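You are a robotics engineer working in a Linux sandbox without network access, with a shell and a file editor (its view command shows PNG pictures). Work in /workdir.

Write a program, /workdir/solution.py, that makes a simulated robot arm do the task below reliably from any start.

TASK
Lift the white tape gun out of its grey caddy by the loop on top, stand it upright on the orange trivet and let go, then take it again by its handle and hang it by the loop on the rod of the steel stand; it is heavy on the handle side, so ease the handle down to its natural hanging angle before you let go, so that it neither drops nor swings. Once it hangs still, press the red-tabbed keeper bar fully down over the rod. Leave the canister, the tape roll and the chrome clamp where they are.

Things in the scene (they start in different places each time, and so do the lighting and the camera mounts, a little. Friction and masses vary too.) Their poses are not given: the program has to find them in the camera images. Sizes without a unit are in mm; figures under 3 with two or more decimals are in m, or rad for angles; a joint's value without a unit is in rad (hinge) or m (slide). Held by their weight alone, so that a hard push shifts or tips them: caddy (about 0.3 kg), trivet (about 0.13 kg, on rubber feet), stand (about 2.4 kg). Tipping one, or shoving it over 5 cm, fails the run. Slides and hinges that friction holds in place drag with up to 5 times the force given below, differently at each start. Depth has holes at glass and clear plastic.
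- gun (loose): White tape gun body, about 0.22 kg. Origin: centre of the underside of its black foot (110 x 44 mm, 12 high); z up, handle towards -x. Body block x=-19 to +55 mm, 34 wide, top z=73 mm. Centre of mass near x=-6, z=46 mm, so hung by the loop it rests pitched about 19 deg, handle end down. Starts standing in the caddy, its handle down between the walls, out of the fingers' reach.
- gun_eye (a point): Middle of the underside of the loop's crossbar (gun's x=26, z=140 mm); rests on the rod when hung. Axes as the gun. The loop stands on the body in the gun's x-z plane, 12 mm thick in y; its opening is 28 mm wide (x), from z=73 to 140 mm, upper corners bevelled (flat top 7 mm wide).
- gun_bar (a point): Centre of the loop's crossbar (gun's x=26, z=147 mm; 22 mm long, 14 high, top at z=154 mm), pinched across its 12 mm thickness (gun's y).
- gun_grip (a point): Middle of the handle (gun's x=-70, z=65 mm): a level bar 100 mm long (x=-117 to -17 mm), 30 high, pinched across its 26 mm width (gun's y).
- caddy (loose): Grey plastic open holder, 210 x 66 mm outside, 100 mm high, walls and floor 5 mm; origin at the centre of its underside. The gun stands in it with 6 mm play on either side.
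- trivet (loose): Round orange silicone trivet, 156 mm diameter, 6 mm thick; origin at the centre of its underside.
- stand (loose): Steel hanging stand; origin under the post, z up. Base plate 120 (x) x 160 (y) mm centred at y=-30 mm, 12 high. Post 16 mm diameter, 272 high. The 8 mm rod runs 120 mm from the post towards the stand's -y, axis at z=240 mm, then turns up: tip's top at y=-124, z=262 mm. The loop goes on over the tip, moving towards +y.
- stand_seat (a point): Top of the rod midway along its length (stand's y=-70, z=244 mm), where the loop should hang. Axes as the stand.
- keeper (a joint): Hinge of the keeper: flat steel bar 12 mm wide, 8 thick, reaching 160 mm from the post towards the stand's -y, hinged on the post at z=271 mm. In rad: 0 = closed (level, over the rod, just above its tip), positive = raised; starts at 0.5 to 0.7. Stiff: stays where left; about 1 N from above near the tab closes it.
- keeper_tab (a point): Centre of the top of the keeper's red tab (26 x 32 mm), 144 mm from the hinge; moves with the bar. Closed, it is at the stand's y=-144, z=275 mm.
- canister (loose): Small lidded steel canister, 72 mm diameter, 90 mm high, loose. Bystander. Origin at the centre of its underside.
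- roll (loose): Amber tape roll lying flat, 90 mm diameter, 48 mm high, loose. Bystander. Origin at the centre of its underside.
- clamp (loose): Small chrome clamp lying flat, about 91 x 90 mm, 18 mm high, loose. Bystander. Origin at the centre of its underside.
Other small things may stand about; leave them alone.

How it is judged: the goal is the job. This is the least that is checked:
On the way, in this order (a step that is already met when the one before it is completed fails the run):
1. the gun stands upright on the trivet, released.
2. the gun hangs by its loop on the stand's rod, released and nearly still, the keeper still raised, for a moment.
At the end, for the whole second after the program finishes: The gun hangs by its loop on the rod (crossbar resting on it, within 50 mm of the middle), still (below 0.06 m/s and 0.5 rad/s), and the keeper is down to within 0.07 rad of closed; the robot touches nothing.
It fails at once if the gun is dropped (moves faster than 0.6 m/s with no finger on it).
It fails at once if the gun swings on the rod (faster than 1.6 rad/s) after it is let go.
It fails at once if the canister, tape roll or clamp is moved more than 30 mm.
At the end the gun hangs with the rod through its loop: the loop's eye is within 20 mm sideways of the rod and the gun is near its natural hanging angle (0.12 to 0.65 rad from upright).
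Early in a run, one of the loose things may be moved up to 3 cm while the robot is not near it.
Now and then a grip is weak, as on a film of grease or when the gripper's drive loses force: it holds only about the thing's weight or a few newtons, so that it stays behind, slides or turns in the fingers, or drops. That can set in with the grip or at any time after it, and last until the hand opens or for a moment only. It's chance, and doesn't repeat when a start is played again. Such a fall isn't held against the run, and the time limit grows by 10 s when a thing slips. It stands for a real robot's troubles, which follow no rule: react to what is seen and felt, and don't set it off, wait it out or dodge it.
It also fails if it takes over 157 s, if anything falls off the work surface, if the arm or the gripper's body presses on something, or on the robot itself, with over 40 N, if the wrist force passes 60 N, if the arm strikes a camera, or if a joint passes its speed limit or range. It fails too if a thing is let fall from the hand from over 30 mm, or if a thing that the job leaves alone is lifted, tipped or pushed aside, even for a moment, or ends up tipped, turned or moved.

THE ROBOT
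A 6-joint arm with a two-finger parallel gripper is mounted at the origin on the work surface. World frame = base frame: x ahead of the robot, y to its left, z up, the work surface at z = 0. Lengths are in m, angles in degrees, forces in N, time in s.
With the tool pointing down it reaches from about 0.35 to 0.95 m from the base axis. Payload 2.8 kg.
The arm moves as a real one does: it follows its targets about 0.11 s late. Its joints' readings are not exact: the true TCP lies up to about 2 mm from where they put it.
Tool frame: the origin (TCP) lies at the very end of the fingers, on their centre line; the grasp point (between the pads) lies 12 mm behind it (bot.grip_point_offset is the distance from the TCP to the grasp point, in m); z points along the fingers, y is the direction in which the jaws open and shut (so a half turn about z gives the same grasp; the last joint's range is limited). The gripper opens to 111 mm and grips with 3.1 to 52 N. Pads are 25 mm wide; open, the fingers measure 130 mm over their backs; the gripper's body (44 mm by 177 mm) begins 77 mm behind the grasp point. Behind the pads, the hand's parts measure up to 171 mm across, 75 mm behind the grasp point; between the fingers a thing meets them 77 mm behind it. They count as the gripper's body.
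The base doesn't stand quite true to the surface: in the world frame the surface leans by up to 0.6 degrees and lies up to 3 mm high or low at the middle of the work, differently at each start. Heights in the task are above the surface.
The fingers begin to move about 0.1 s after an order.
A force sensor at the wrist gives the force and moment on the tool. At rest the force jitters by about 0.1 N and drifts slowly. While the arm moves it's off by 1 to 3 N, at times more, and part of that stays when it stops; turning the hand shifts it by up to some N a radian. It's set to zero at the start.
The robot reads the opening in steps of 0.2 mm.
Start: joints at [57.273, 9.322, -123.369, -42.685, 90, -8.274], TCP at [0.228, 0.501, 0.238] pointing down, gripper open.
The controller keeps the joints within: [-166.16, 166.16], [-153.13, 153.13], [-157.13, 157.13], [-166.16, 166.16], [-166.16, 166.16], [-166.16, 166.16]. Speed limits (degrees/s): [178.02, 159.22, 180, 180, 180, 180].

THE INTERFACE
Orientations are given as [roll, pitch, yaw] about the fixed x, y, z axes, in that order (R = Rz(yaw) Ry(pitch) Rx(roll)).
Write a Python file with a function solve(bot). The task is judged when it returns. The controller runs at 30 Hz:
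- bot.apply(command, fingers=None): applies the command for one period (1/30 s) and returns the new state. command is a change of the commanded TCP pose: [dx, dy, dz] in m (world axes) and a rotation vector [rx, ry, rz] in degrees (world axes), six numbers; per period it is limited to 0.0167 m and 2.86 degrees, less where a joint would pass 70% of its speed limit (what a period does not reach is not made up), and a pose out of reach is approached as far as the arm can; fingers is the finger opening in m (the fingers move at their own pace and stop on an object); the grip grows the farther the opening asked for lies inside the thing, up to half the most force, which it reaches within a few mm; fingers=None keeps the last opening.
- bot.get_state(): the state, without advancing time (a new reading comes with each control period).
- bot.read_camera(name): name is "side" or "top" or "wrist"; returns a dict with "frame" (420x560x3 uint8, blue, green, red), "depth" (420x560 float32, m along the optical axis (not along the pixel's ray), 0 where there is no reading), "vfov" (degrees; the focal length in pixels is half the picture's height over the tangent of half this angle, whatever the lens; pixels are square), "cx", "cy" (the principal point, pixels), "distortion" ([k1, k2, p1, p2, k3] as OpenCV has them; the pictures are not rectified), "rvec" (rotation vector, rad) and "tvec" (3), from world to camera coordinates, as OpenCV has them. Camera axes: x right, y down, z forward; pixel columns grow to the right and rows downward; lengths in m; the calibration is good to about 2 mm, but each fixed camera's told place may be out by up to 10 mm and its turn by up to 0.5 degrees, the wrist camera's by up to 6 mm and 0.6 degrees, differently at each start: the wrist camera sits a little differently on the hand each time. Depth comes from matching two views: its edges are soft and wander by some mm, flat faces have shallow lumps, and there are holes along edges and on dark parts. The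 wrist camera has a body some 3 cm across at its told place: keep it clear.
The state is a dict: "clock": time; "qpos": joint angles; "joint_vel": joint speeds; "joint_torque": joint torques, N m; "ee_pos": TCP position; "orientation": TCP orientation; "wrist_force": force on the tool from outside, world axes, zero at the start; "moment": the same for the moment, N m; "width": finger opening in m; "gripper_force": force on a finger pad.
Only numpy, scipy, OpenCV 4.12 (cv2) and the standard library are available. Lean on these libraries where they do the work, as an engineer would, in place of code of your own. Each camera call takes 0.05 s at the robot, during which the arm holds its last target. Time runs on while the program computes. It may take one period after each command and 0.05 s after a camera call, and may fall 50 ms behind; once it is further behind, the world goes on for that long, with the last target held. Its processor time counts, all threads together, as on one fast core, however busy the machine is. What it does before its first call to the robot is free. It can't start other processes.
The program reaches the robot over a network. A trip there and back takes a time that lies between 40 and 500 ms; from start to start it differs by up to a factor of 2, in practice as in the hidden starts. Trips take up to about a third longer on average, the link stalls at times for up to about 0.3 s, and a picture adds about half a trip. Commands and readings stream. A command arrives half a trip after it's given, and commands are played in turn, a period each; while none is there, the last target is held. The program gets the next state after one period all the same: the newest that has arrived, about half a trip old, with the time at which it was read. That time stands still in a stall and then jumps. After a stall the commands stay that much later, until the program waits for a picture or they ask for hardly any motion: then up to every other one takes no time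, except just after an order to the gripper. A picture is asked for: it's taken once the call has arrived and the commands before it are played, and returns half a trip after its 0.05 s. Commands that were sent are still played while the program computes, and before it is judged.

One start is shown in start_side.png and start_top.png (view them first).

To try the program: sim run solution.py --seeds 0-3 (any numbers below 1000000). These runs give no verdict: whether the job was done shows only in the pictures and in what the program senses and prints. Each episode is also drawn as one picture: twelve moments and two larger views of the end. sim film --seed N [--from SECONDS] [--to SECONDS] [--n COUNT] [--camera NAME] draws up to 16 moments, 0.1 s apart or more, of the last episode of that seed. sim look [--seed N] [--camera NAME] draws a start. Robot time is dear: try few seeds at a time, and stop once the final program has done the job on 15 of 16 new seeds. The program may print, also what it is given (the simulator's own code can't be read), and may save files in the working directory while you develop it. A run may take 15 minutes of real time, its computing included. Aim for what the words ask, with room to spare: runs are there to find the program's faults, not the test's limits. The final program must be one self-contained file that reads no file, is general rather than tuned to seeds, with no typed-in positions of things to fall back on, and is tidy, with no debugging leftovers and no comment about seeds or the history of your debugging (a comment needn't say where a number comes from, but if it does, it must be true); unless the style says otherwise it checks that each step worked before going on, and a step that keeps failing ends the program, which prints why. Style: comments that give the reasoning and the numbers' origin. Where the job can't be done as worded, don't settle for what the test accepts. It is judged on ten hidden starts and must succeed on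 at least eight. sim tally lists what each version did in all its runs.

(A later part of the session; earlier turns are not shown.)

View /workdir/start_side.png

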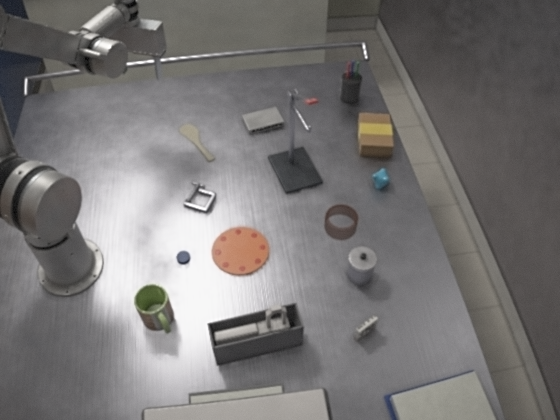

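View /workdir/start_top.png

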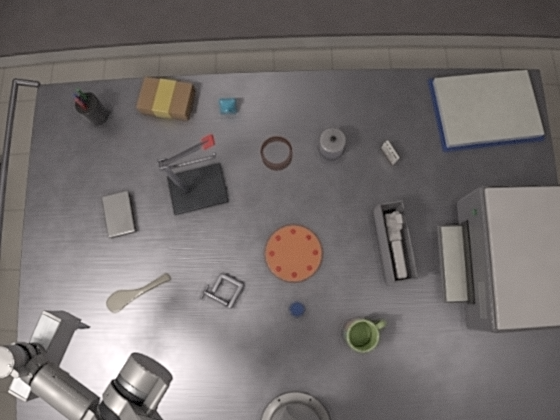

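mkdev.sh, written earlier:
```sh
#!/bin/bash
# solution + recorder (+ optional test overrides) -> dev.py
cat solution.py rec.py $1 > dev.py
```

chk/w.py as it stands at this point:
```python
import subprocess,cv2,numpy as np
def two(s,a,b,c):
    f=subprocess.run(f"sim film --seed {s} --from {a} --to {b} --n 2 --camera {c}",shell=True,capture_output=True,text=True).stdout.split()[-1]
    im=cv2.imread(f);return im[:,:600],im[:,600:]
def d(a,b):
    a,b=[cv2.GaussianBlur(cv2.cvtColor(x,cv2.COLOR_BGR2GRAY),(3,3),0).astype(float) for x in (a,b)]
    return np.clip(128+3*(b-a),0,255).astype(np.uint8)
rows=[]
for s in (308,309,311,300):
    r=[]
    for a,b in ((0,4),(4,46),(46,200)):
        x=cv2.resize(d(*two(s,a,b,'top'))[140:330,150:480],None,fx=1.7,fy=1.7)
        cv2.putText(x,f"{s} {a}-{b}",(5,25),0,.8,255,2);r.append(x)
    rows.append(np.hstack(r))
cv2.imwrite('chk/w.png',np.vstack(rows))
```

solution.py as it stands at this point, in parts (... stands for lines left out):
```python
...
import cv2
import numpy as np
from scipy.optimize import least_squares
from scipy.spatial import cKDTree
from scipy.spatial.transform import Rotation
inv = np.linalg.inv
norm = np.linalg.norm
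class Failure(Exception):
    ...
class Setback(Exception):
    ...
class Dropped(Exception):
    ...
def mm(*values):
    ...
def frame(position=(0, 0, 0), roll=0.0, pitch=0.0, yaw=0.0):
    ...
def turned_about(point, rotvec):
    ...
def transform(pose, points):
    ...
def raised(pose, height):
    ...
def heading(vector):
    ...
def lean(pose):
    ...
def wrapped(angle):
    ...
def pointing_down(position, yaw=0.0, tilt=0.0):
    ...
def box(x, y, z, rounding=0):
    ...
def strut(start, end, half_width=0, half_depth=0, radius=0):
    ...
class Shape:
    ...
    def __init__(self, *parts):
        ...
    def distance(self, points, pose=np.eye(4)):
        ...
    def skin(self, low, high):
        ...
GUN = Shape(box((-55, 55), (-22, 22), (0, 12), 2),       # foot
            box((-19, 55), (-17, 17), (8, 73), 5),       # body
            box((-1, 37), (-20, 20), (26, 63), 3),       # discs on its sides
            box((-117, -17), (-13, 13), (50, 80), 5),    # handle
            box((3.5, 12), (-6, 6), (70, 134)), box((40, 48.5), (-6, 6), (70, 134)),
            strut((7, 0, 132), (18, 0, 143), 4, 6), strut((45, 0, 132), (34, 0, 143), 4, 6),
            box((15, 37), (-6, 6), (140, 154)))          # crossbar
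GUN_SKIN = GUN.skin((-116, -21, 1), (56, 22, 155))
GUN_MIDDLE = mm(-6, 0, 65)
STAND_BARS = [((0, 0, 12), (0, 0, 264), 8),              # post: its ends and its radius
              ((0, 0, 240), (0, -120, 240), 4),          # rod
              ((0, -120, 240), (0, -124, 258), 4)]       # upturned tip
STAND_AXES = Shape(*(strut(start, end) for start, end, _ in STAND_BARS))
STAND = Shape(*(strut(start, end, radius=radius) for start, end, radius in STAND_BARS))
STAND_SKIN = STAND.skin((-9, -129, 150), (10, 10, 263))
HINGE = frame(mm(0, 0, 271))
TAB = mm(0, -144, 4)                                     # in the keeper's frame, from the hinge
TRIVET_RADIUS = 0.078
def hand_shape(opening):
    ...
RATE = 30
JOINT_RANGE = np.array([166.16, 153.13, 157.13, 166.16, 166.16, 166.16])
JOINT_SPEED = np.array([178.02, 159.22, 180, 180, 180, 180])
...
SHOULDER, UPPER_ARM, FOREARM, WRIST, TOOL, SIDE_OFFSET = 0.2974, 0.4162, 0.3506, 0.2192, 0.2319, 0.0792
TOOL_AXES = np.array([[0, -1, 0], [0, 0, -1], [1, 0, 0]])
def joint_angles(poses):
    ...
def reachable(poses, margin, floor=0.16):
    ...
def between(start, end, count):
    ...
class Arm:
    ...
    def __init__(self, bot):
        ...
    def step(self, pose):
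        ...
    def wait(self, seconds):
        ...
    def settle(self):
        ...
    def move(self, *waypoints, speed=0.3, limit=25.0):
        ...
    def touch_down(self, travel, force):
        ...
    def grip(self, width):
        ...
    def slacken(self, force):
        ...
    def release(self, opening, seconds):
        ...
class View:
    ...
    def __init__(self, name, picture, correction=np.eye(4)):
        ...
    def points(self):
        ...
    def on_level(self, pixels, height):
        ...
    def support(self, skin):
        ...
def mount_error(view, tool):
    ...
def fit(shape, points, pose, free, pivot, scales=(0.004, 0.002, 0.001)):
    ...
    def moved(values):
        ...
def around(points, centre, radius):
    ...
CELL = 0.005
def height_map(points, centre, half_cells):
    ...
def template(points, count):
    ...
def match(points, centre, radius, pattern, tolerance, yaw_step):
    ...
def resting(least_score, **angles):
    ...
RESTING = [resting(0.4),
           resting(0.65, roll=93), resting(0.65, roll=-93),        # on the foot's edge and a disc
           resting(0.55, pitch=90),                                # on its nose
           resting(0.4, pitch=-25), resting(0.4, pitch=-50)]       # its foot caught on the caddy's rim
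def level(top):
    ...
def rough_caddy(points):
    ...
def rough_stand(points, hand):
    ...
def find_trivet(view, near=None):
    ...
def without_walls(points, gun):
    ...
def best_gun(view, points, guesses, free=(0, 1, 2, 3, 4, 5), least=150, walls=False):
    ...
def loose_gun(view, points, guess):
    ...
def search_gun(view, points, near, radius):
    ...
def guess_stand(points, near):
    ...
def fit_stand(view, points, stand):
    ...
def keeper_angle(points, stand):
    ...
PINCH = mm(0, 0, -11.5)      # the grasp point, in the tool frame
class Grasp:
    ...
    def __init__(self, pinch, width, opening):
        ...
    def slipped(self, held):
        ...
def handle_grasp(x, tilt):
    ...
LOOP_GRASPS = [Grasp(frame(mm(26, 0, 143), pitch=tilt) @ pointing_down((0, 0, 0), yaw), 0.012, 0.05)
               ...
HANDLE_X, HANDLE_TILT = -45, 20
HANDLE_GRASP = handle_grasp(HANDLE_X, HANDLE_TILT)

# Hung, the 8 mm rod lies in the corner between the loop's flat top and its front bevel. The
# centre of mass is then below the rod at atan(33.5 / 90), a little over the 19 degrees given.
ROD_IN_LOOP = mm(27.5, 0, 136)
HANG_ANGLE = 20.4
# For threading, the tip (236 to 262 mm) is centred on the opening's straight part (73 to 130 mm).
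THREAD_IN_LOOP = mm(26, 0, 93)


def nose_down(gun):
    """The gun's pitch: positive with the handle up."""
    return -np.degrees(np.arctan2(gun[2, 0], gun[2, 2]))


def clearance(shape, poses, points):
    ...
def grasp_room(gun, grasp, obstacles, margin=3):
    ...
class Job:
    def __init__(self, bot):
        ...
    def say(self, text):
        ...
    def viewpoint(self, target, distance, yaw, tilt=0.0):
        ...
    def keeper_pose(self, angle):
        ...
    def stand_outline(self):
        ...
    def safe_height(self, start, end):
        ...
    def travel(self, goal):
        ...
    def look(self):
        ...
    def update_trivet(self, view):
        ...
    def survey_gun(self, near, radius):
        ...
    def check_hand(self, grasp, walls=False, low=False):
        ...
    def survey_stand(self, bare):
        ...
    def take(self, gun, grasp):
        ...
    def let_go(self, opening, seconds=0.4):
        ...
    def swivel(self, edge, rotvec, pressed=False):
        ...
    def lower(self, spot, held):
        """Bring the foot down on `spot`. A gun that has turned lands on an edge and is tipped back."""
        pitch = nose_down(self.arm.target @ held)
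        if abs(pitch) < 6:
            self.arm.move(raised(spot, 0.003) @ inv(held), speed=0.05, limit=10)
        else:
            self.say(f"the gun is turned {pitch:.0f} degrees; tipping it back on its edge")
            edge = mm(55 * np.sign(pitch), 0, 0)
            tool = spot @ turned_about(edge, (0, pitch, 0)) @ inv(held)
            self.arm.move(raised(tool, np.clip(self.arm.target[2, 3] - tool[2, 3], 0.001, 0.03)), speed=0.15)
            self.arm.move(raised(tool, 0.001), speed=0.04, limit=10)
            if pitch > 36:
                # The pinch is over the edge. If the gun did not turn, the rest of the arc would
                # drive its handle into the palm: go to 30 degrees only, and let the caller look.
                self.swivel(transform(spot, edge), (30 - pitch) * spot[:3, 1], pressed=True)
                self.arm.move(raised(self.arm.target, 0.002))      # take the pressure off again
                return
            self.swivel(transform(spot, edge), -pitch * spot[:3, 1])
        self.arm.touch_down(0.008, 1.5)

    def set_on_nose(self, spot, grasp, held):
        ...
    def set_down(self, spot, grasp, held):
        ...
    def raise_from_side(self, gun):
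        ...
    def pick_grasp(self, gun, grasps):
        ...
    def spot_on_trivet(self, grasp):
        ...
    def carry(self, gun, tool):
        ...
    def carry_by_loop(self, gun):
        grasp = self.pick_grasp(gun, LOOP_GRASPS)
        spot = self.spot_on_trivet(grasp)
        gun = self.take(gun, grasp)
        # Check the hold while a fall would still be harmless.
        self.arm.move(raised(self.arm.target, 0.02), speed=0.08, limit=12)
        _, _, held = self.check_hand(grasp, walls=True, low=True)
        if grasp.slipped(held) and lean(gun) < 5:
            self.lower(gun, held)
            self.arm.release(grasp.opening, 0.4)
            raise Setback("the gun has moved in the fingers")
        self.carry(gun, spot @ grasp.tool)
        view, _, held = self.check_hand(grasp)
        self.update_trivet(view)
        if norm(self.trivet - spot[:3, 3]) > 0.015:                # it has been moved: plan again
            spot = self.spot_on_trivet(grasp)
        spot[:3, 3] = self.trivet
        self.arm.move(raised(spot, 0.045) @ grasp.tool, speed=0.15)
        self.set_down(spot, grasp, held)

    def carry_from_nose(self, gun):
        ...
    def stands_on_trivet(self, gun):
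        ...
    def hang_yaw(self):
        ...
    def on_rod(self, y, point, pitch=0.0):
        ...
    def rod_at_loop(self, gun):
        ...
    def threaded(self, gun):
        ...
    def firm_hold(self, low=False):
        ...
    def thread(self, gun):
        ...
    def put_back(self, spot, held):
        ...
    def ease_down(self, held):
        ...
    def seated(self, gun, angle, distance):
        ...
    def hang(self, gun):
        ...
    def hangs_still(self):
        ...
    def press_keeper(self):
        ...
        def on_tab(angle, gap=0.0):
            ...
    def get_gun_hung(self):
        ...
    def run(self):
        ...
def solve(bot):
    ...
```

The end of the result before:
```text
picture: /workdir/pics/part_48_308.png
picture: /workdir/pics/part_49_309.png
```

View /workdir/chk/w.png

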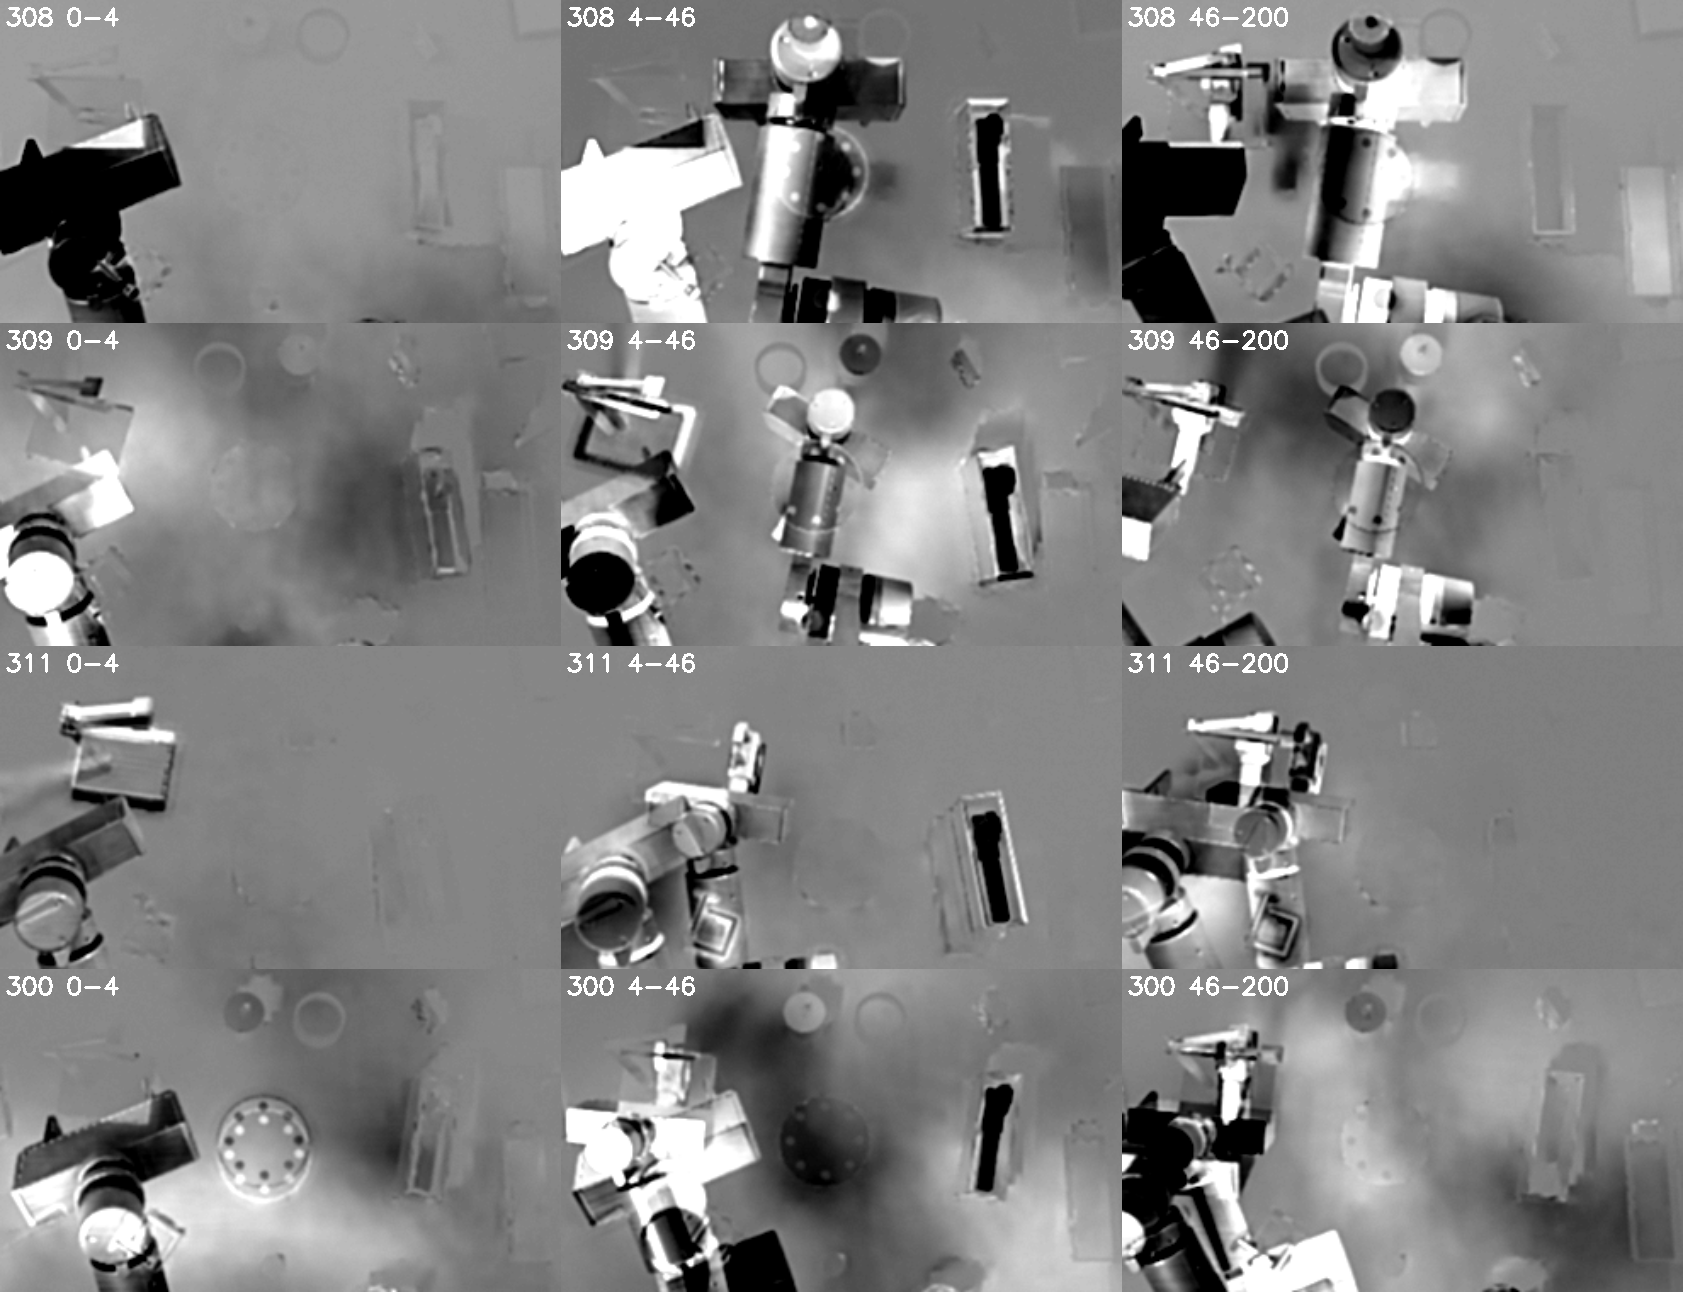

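```bash
cd /workdir; cat > chk/z.py <<'E'
import subprocess,cv2,numpy as np,sys
s=sys.argv[1];cam=sys.argv[2];ts=[float(x) for x in sys.argv[3].split(',')];x0,x1,y0,y1=map(int,sys.argv[4].split(','))
t=[]
for a,b in zip(ts[::2],ts[1::2]):
    f=subprocess.run(f"sim film --seed {s} --from {a} --to {b} --n 2 --camera {cam}",shell=True,capture_output=True,text=True).stdout.split()[-1]
    im=cv2.imread(f)
    for k,x in zip((a,b),(im[:,:600],im[:,600:])):
        x=cv2.resize(x[y0:y1,x0:x1],(400,400*(y1-y0)//(x1-x0)),interpolation=cv2.INTER_CUBIC);cv2.putText(x,str(k),(5,25),0,.8,(0,255,255),2);t.append(x)
cv2.imwrite(f'chk/z{s}.png',np.vstack([np.hstack(t[i:i+4]) for i in range(0,len(t),4)]))
E
sim film --seed 311 --from 11 --to 22 --n 12 --camera side
```

View /workdir/pics/part_49_309.png

```text
picture: /workdir/pics/part_50_311.png
```

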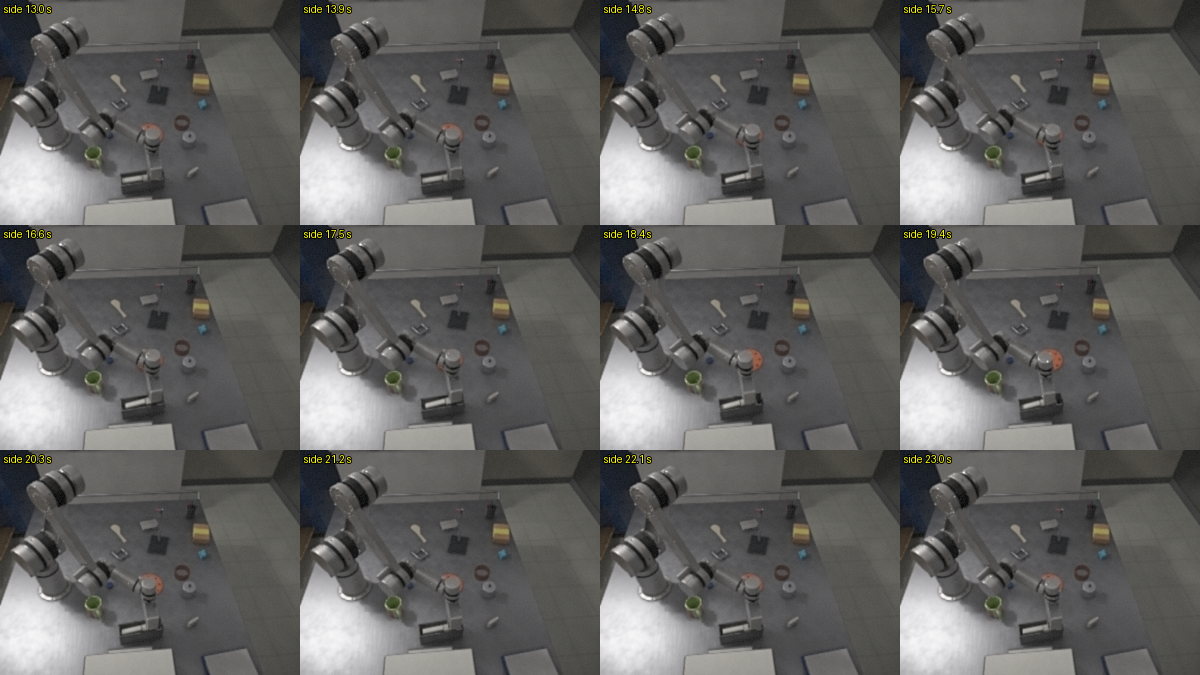

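```bash
cd /workdir; python3 chk/z.py 309 side 13,15,16,17,17.6,18.2,18.8,19.4,20,21,22,25 220,360,310,410; python3 chk/z.py 311 side 9,11,12,13,14,15,15.5,16,16.5,17,18,22 210,370,300,420; python3 chk/z.py 311 wrist 9,11,12,13,14,15,15.5,16,16.5,17,17.5,18 0,600,0,450 2>&1 | tail -1; cp chk/z311.png chk/z311w.png;  python3 chk/z.py 311 side 9,11,12,13,14,15,15.5,16,16.5,17,18,22 210,370,300,420
```

View /workdir/chk/z309.png

View /workdir/chk/z311.png

View /workdir/chk/z311w.png

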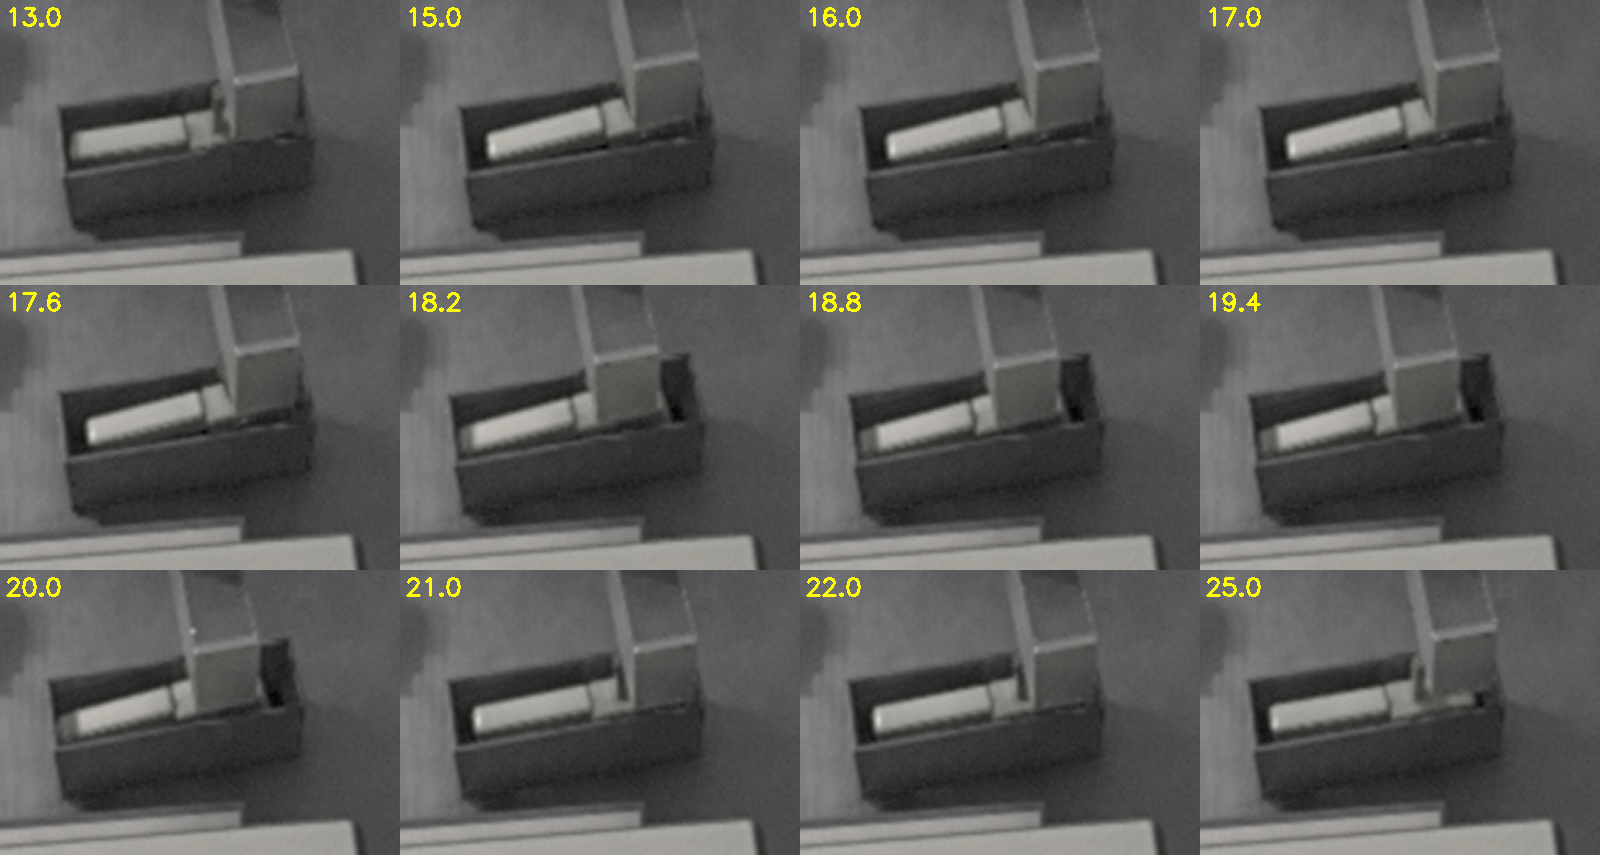

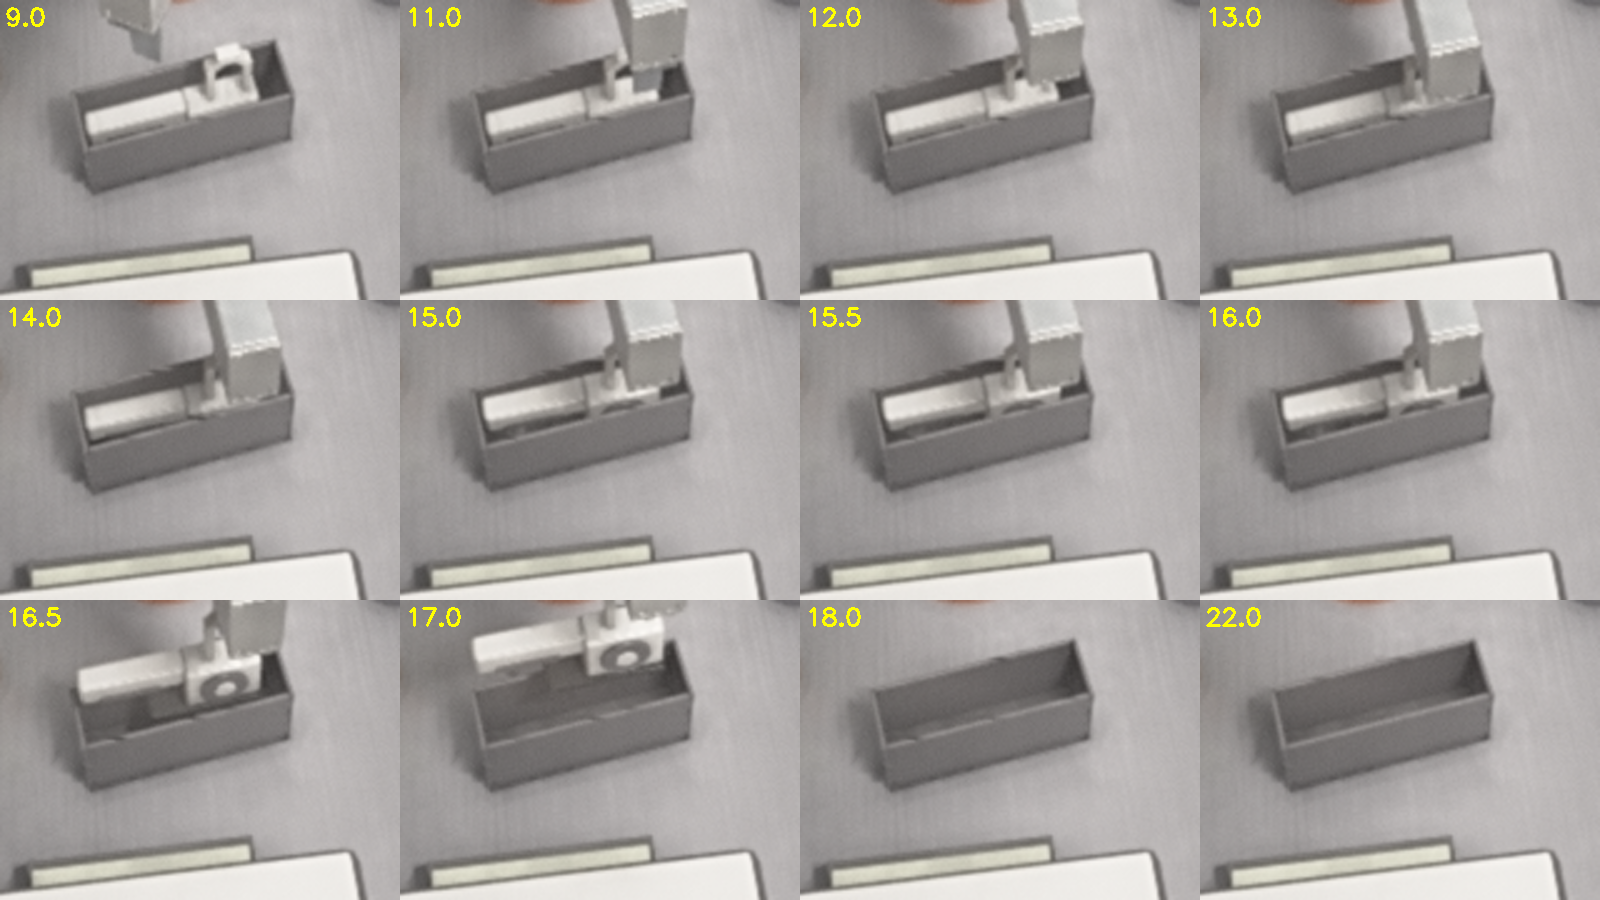

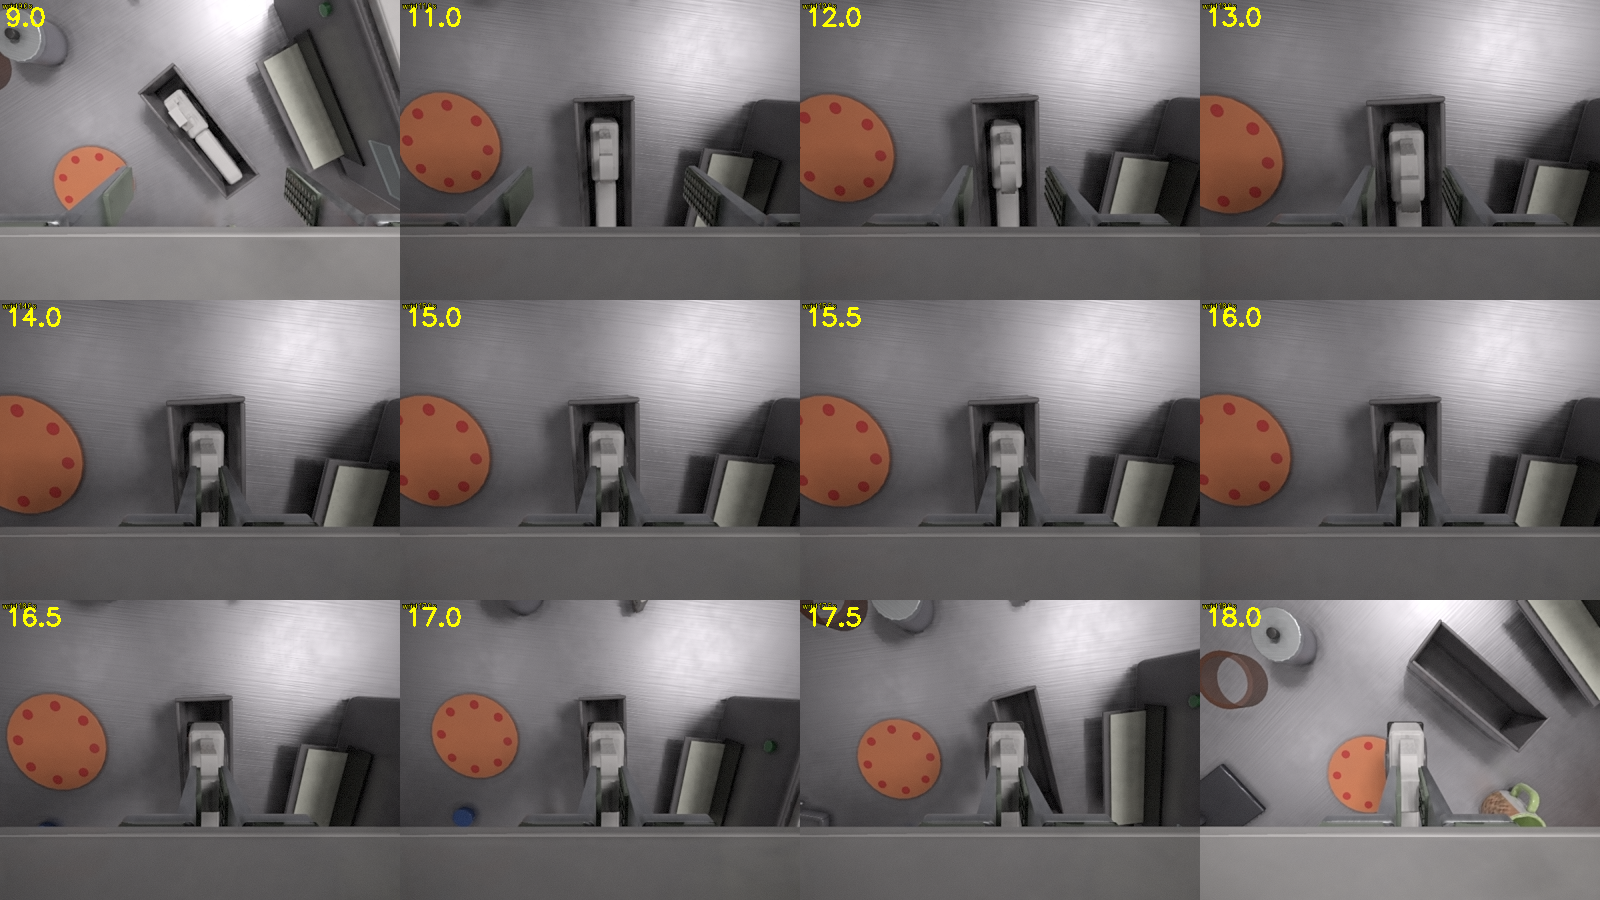

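```bash
cd /workdir; cat > chk/w2.py <<'E'
exec(open('chk/w.py').read().split('rows=[]')[0])
rows=[]
for s,iv in ((311,((0,4),(4,8),(8,12.5),(12.5,14),(14,18),(18,46))),(308,((0,8),(8,14),(14,17),(17,21),(21,30),(30,46)))):
    r=[]
    for a,b in iv:
        x=cv2.resize(d(*two(s,a,b,'side'))[300:420,210:370],None,fx=3.2,fy=3.2,interpolation=cv2.INTER_CUBIC)
        cv2.putText(x,f"{s} {a}-{b}",(5,25),0,.8,255,2);r.append(x)
    rows+=[np.hstack(r[:3]),np.hstack(r[3:])]
cv2.imwrite('chk/w.png',np.vstack(rows))
E
python3 chk/w2.py; cat mkdev.sh; cat rec.py; ls *.py; ls data | head -30
```

View /workdir/chk/w.png

```text
#!/bin/bash
# solution + recorder (+ optional test overrides) -> dev.py
cat solution.py rec.py $1 > dev.py

import pickle, time, traceback
class Rec:
    def __init__(s,b): s.b=b; s.log=[]; s.pics=[]; s.grip_point_offset=b.grip_point_offset
    def get_state(s): return s.b.get_state()
    def apply(s,c,f=None):
        st=s.b.apply(c,f); s.log.append((st,np.array(c),f)); return st
    def read_camera(s,n):
        p=s.b.read_camera(n); s.pics.append((n,p,s.b.get_state())); return p
_solve=solve
def solve(bot):
    r=Rec(bot)
    try: _solve(r)
    except Exception: print(traceback.format_exc())
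    fn="/workdir/data/r_%d.pkl"%(time.time()*100); print(fn)
    pickle.dump((r.log,r.pics),open(fn,"wb"))
cal.py
cal2.py
d1.py
d2.py
d3.py
d4.py
dev.py
kin.py
old.py
probe.py
rec.py
rp.py
show.py
solution.py
t1.py
t10.py
t11.py
t12.py
t13.py
t14.py
t15.py
t16.py
t2.py
t3.py
t4.py
t5.py
t6.py
t7.py
t8.py
t9.py
ta.py
tb.py
td.py
te.py
tf.py
tg.py
viz.py
cal_17992246069.pkl
cal_17992246103.pkl
cal_17992246107.pkl
p_17992244493.pkl
p_17992244509.pkl
q_17992246069.pkl
q_17992246103.pkl
q_17992246107.pkl
r_179922516317.pkl
r_179922520308.pkl
r_179922638779.pkl
r_179922644119.pkl
r_179922658912.pkl
r_179922675400.pkl
r_179922675608.pkl
r_179922675615.pkl
r_179922676173.pkl
r_179922676386.pkl
r_179922685015.pkl
r_179922710750.pkl
r_179922719130.pkl
r_179922728551.pkl
r_179922743980.pkl
r_179922752538.pkl
r_179922800492.pkl
r_179922817848.pkl
r_179922825459.pkl
r_179922836947.pkl
r_179922852037.pkl
r_179922874924.pkl
```

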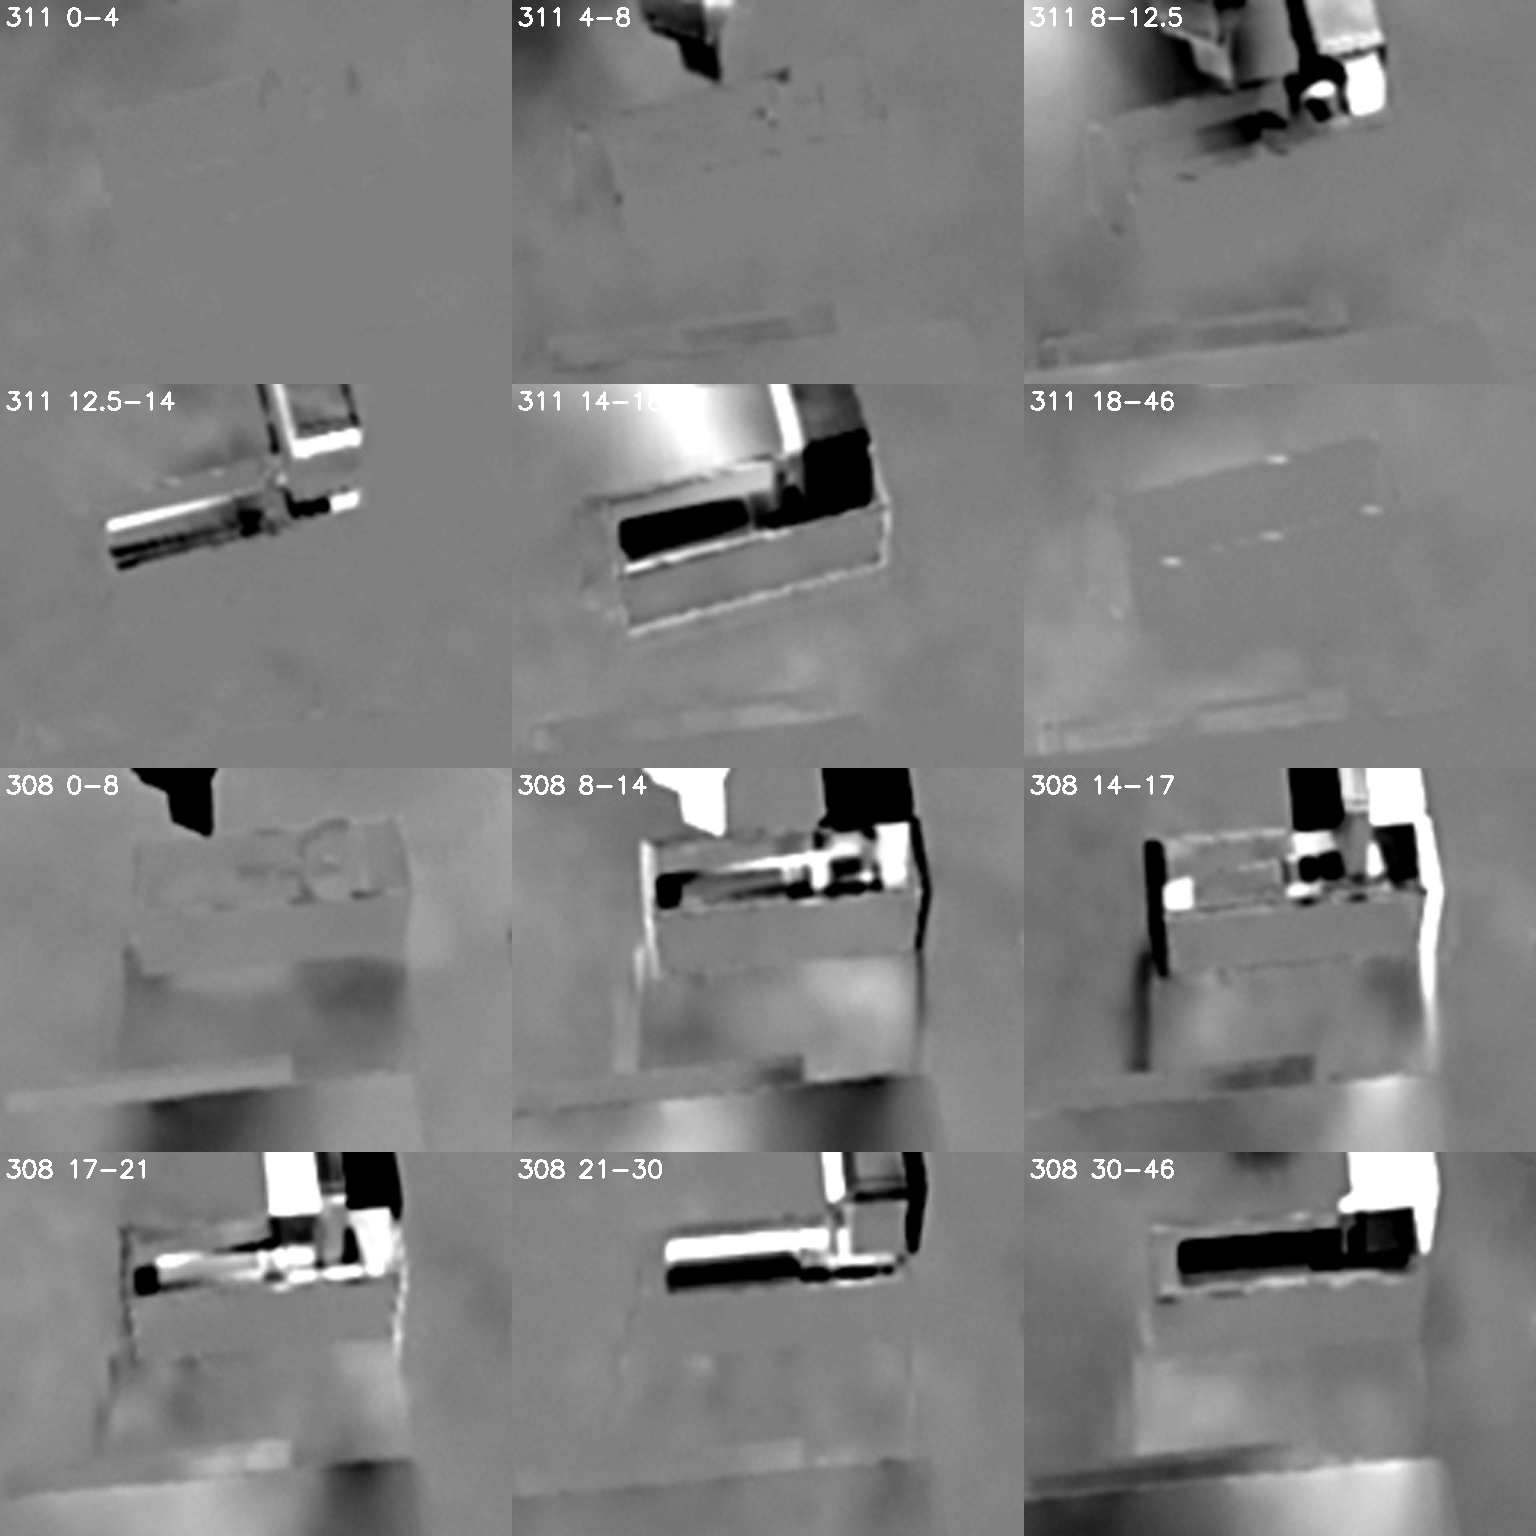

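```bash
cd /workdir; cp solution.py v29.py; python3 - <<'E'
s=open('solution.py').read()
old="""            self.lower(gun, held)
            self.arm.release(grasp.opening, 0.4)
"""
new="""            # Tipped back from handle down, the handle's end (80 mm up) reaches behind where it stood,
            # into the caddy's wall. The foot has swung farther than that forward, so there is room ahead.
            droop = -nose_down(self.arm.target @ held)
            ahead = 0.08 * np.sin(np.radians(droop)) if droop >= TIP_BACK_FROM else 0.0
            self.lower(gun @ frame((ahead, 0, 0)), held)
            self.arm.release(grasp.opening, 0.4)
"""
assert old in s; s=s.replace(old,new)
old="        if abs(pitch) < 6:\n"
assert old in s; s=s.replace(old,"        if abs(pitch) < TIP_BACK_FROM:\n")
old="THREAD_IN_LOOP = mm(26, 0, 93)\n"
s=s.replace(old,old+"# A gun that has turned less than this in the fingers is levelled by tilting the hand instead.\nTIP_BACK_FROM = 6\n")
open('solution.py','w').write(s)
E
cat > th.py <<'E'

_take=Job.take
_n=[0]
def take(self,gun,grasp):
    g=_take(self,gun,grasp)
    _n[0]+=1
    if _n[0]==1:
        self.arm.slacken(2.5); print("injected weak grip", self.arm.state["gripper_force"])
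    if _n[0]==2:
        self.arm.move(raised(self.arm.target,0.02),speed=0.08); print("regrip slipped?",grasp.slipped(self.check_hand(grasp,walls=True,low=True)[2]))
        self.arm.move(raised(self.arm.target,0.12),speed=0.15)
        raise Failure("test over")
    return g
Job.take=take
E
./mkdev.sh th.py; sim run dev.py --seeds 308-309; sim tally | tail -2
```

```text
seed 308: ran (34.93 s, 3.59 s of it while the program computed)
  peaks (forces smoothed over 0.04 s; joint_speed as a share of its limit): {'wrist_N': 10.56, 'joint_speed': 0.38}
  printed:
    injected weak grip 12.970470101572573
      14.3 s  the gun is turned -11 degrees; tipping it back on its edge
      22.1 s  the gun has moved in the fingers
    regrip slipped? False
    Stopped: test over.
    /workdir/data/r_179923148160.pkl
seed 309: ran (40.15 s, 3.88 s of it while the program computed)
  peaks (forces smoothed over 0.04 s; joint_speed as a share of its limit): {'wrist_N': 10.63, 'joint_speed': 0.39}
  printed:
    injected weak grip 12.883911249227822
      16.6 s  the gun is turned -10 degrees; tipping it back on its edge
      25.7 s  the gun has moved in the fingers
    regrip slipped? False
    Stopped: test over.
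    /workdir/data/r_179923148965.pkl
seed 308 drawn, picture: /workdir/pics/film_71_308.png
seed 309 drawn, picture: /workdir/pics/film_71_309.png
2 run
version 30, dev.py: 2 runs, on seeds 308-309; peak wrist force 11 N, highest fall 0 mm, largest shift of a thing to be left alone 3 mm
The program as it stands hasn't run.
```

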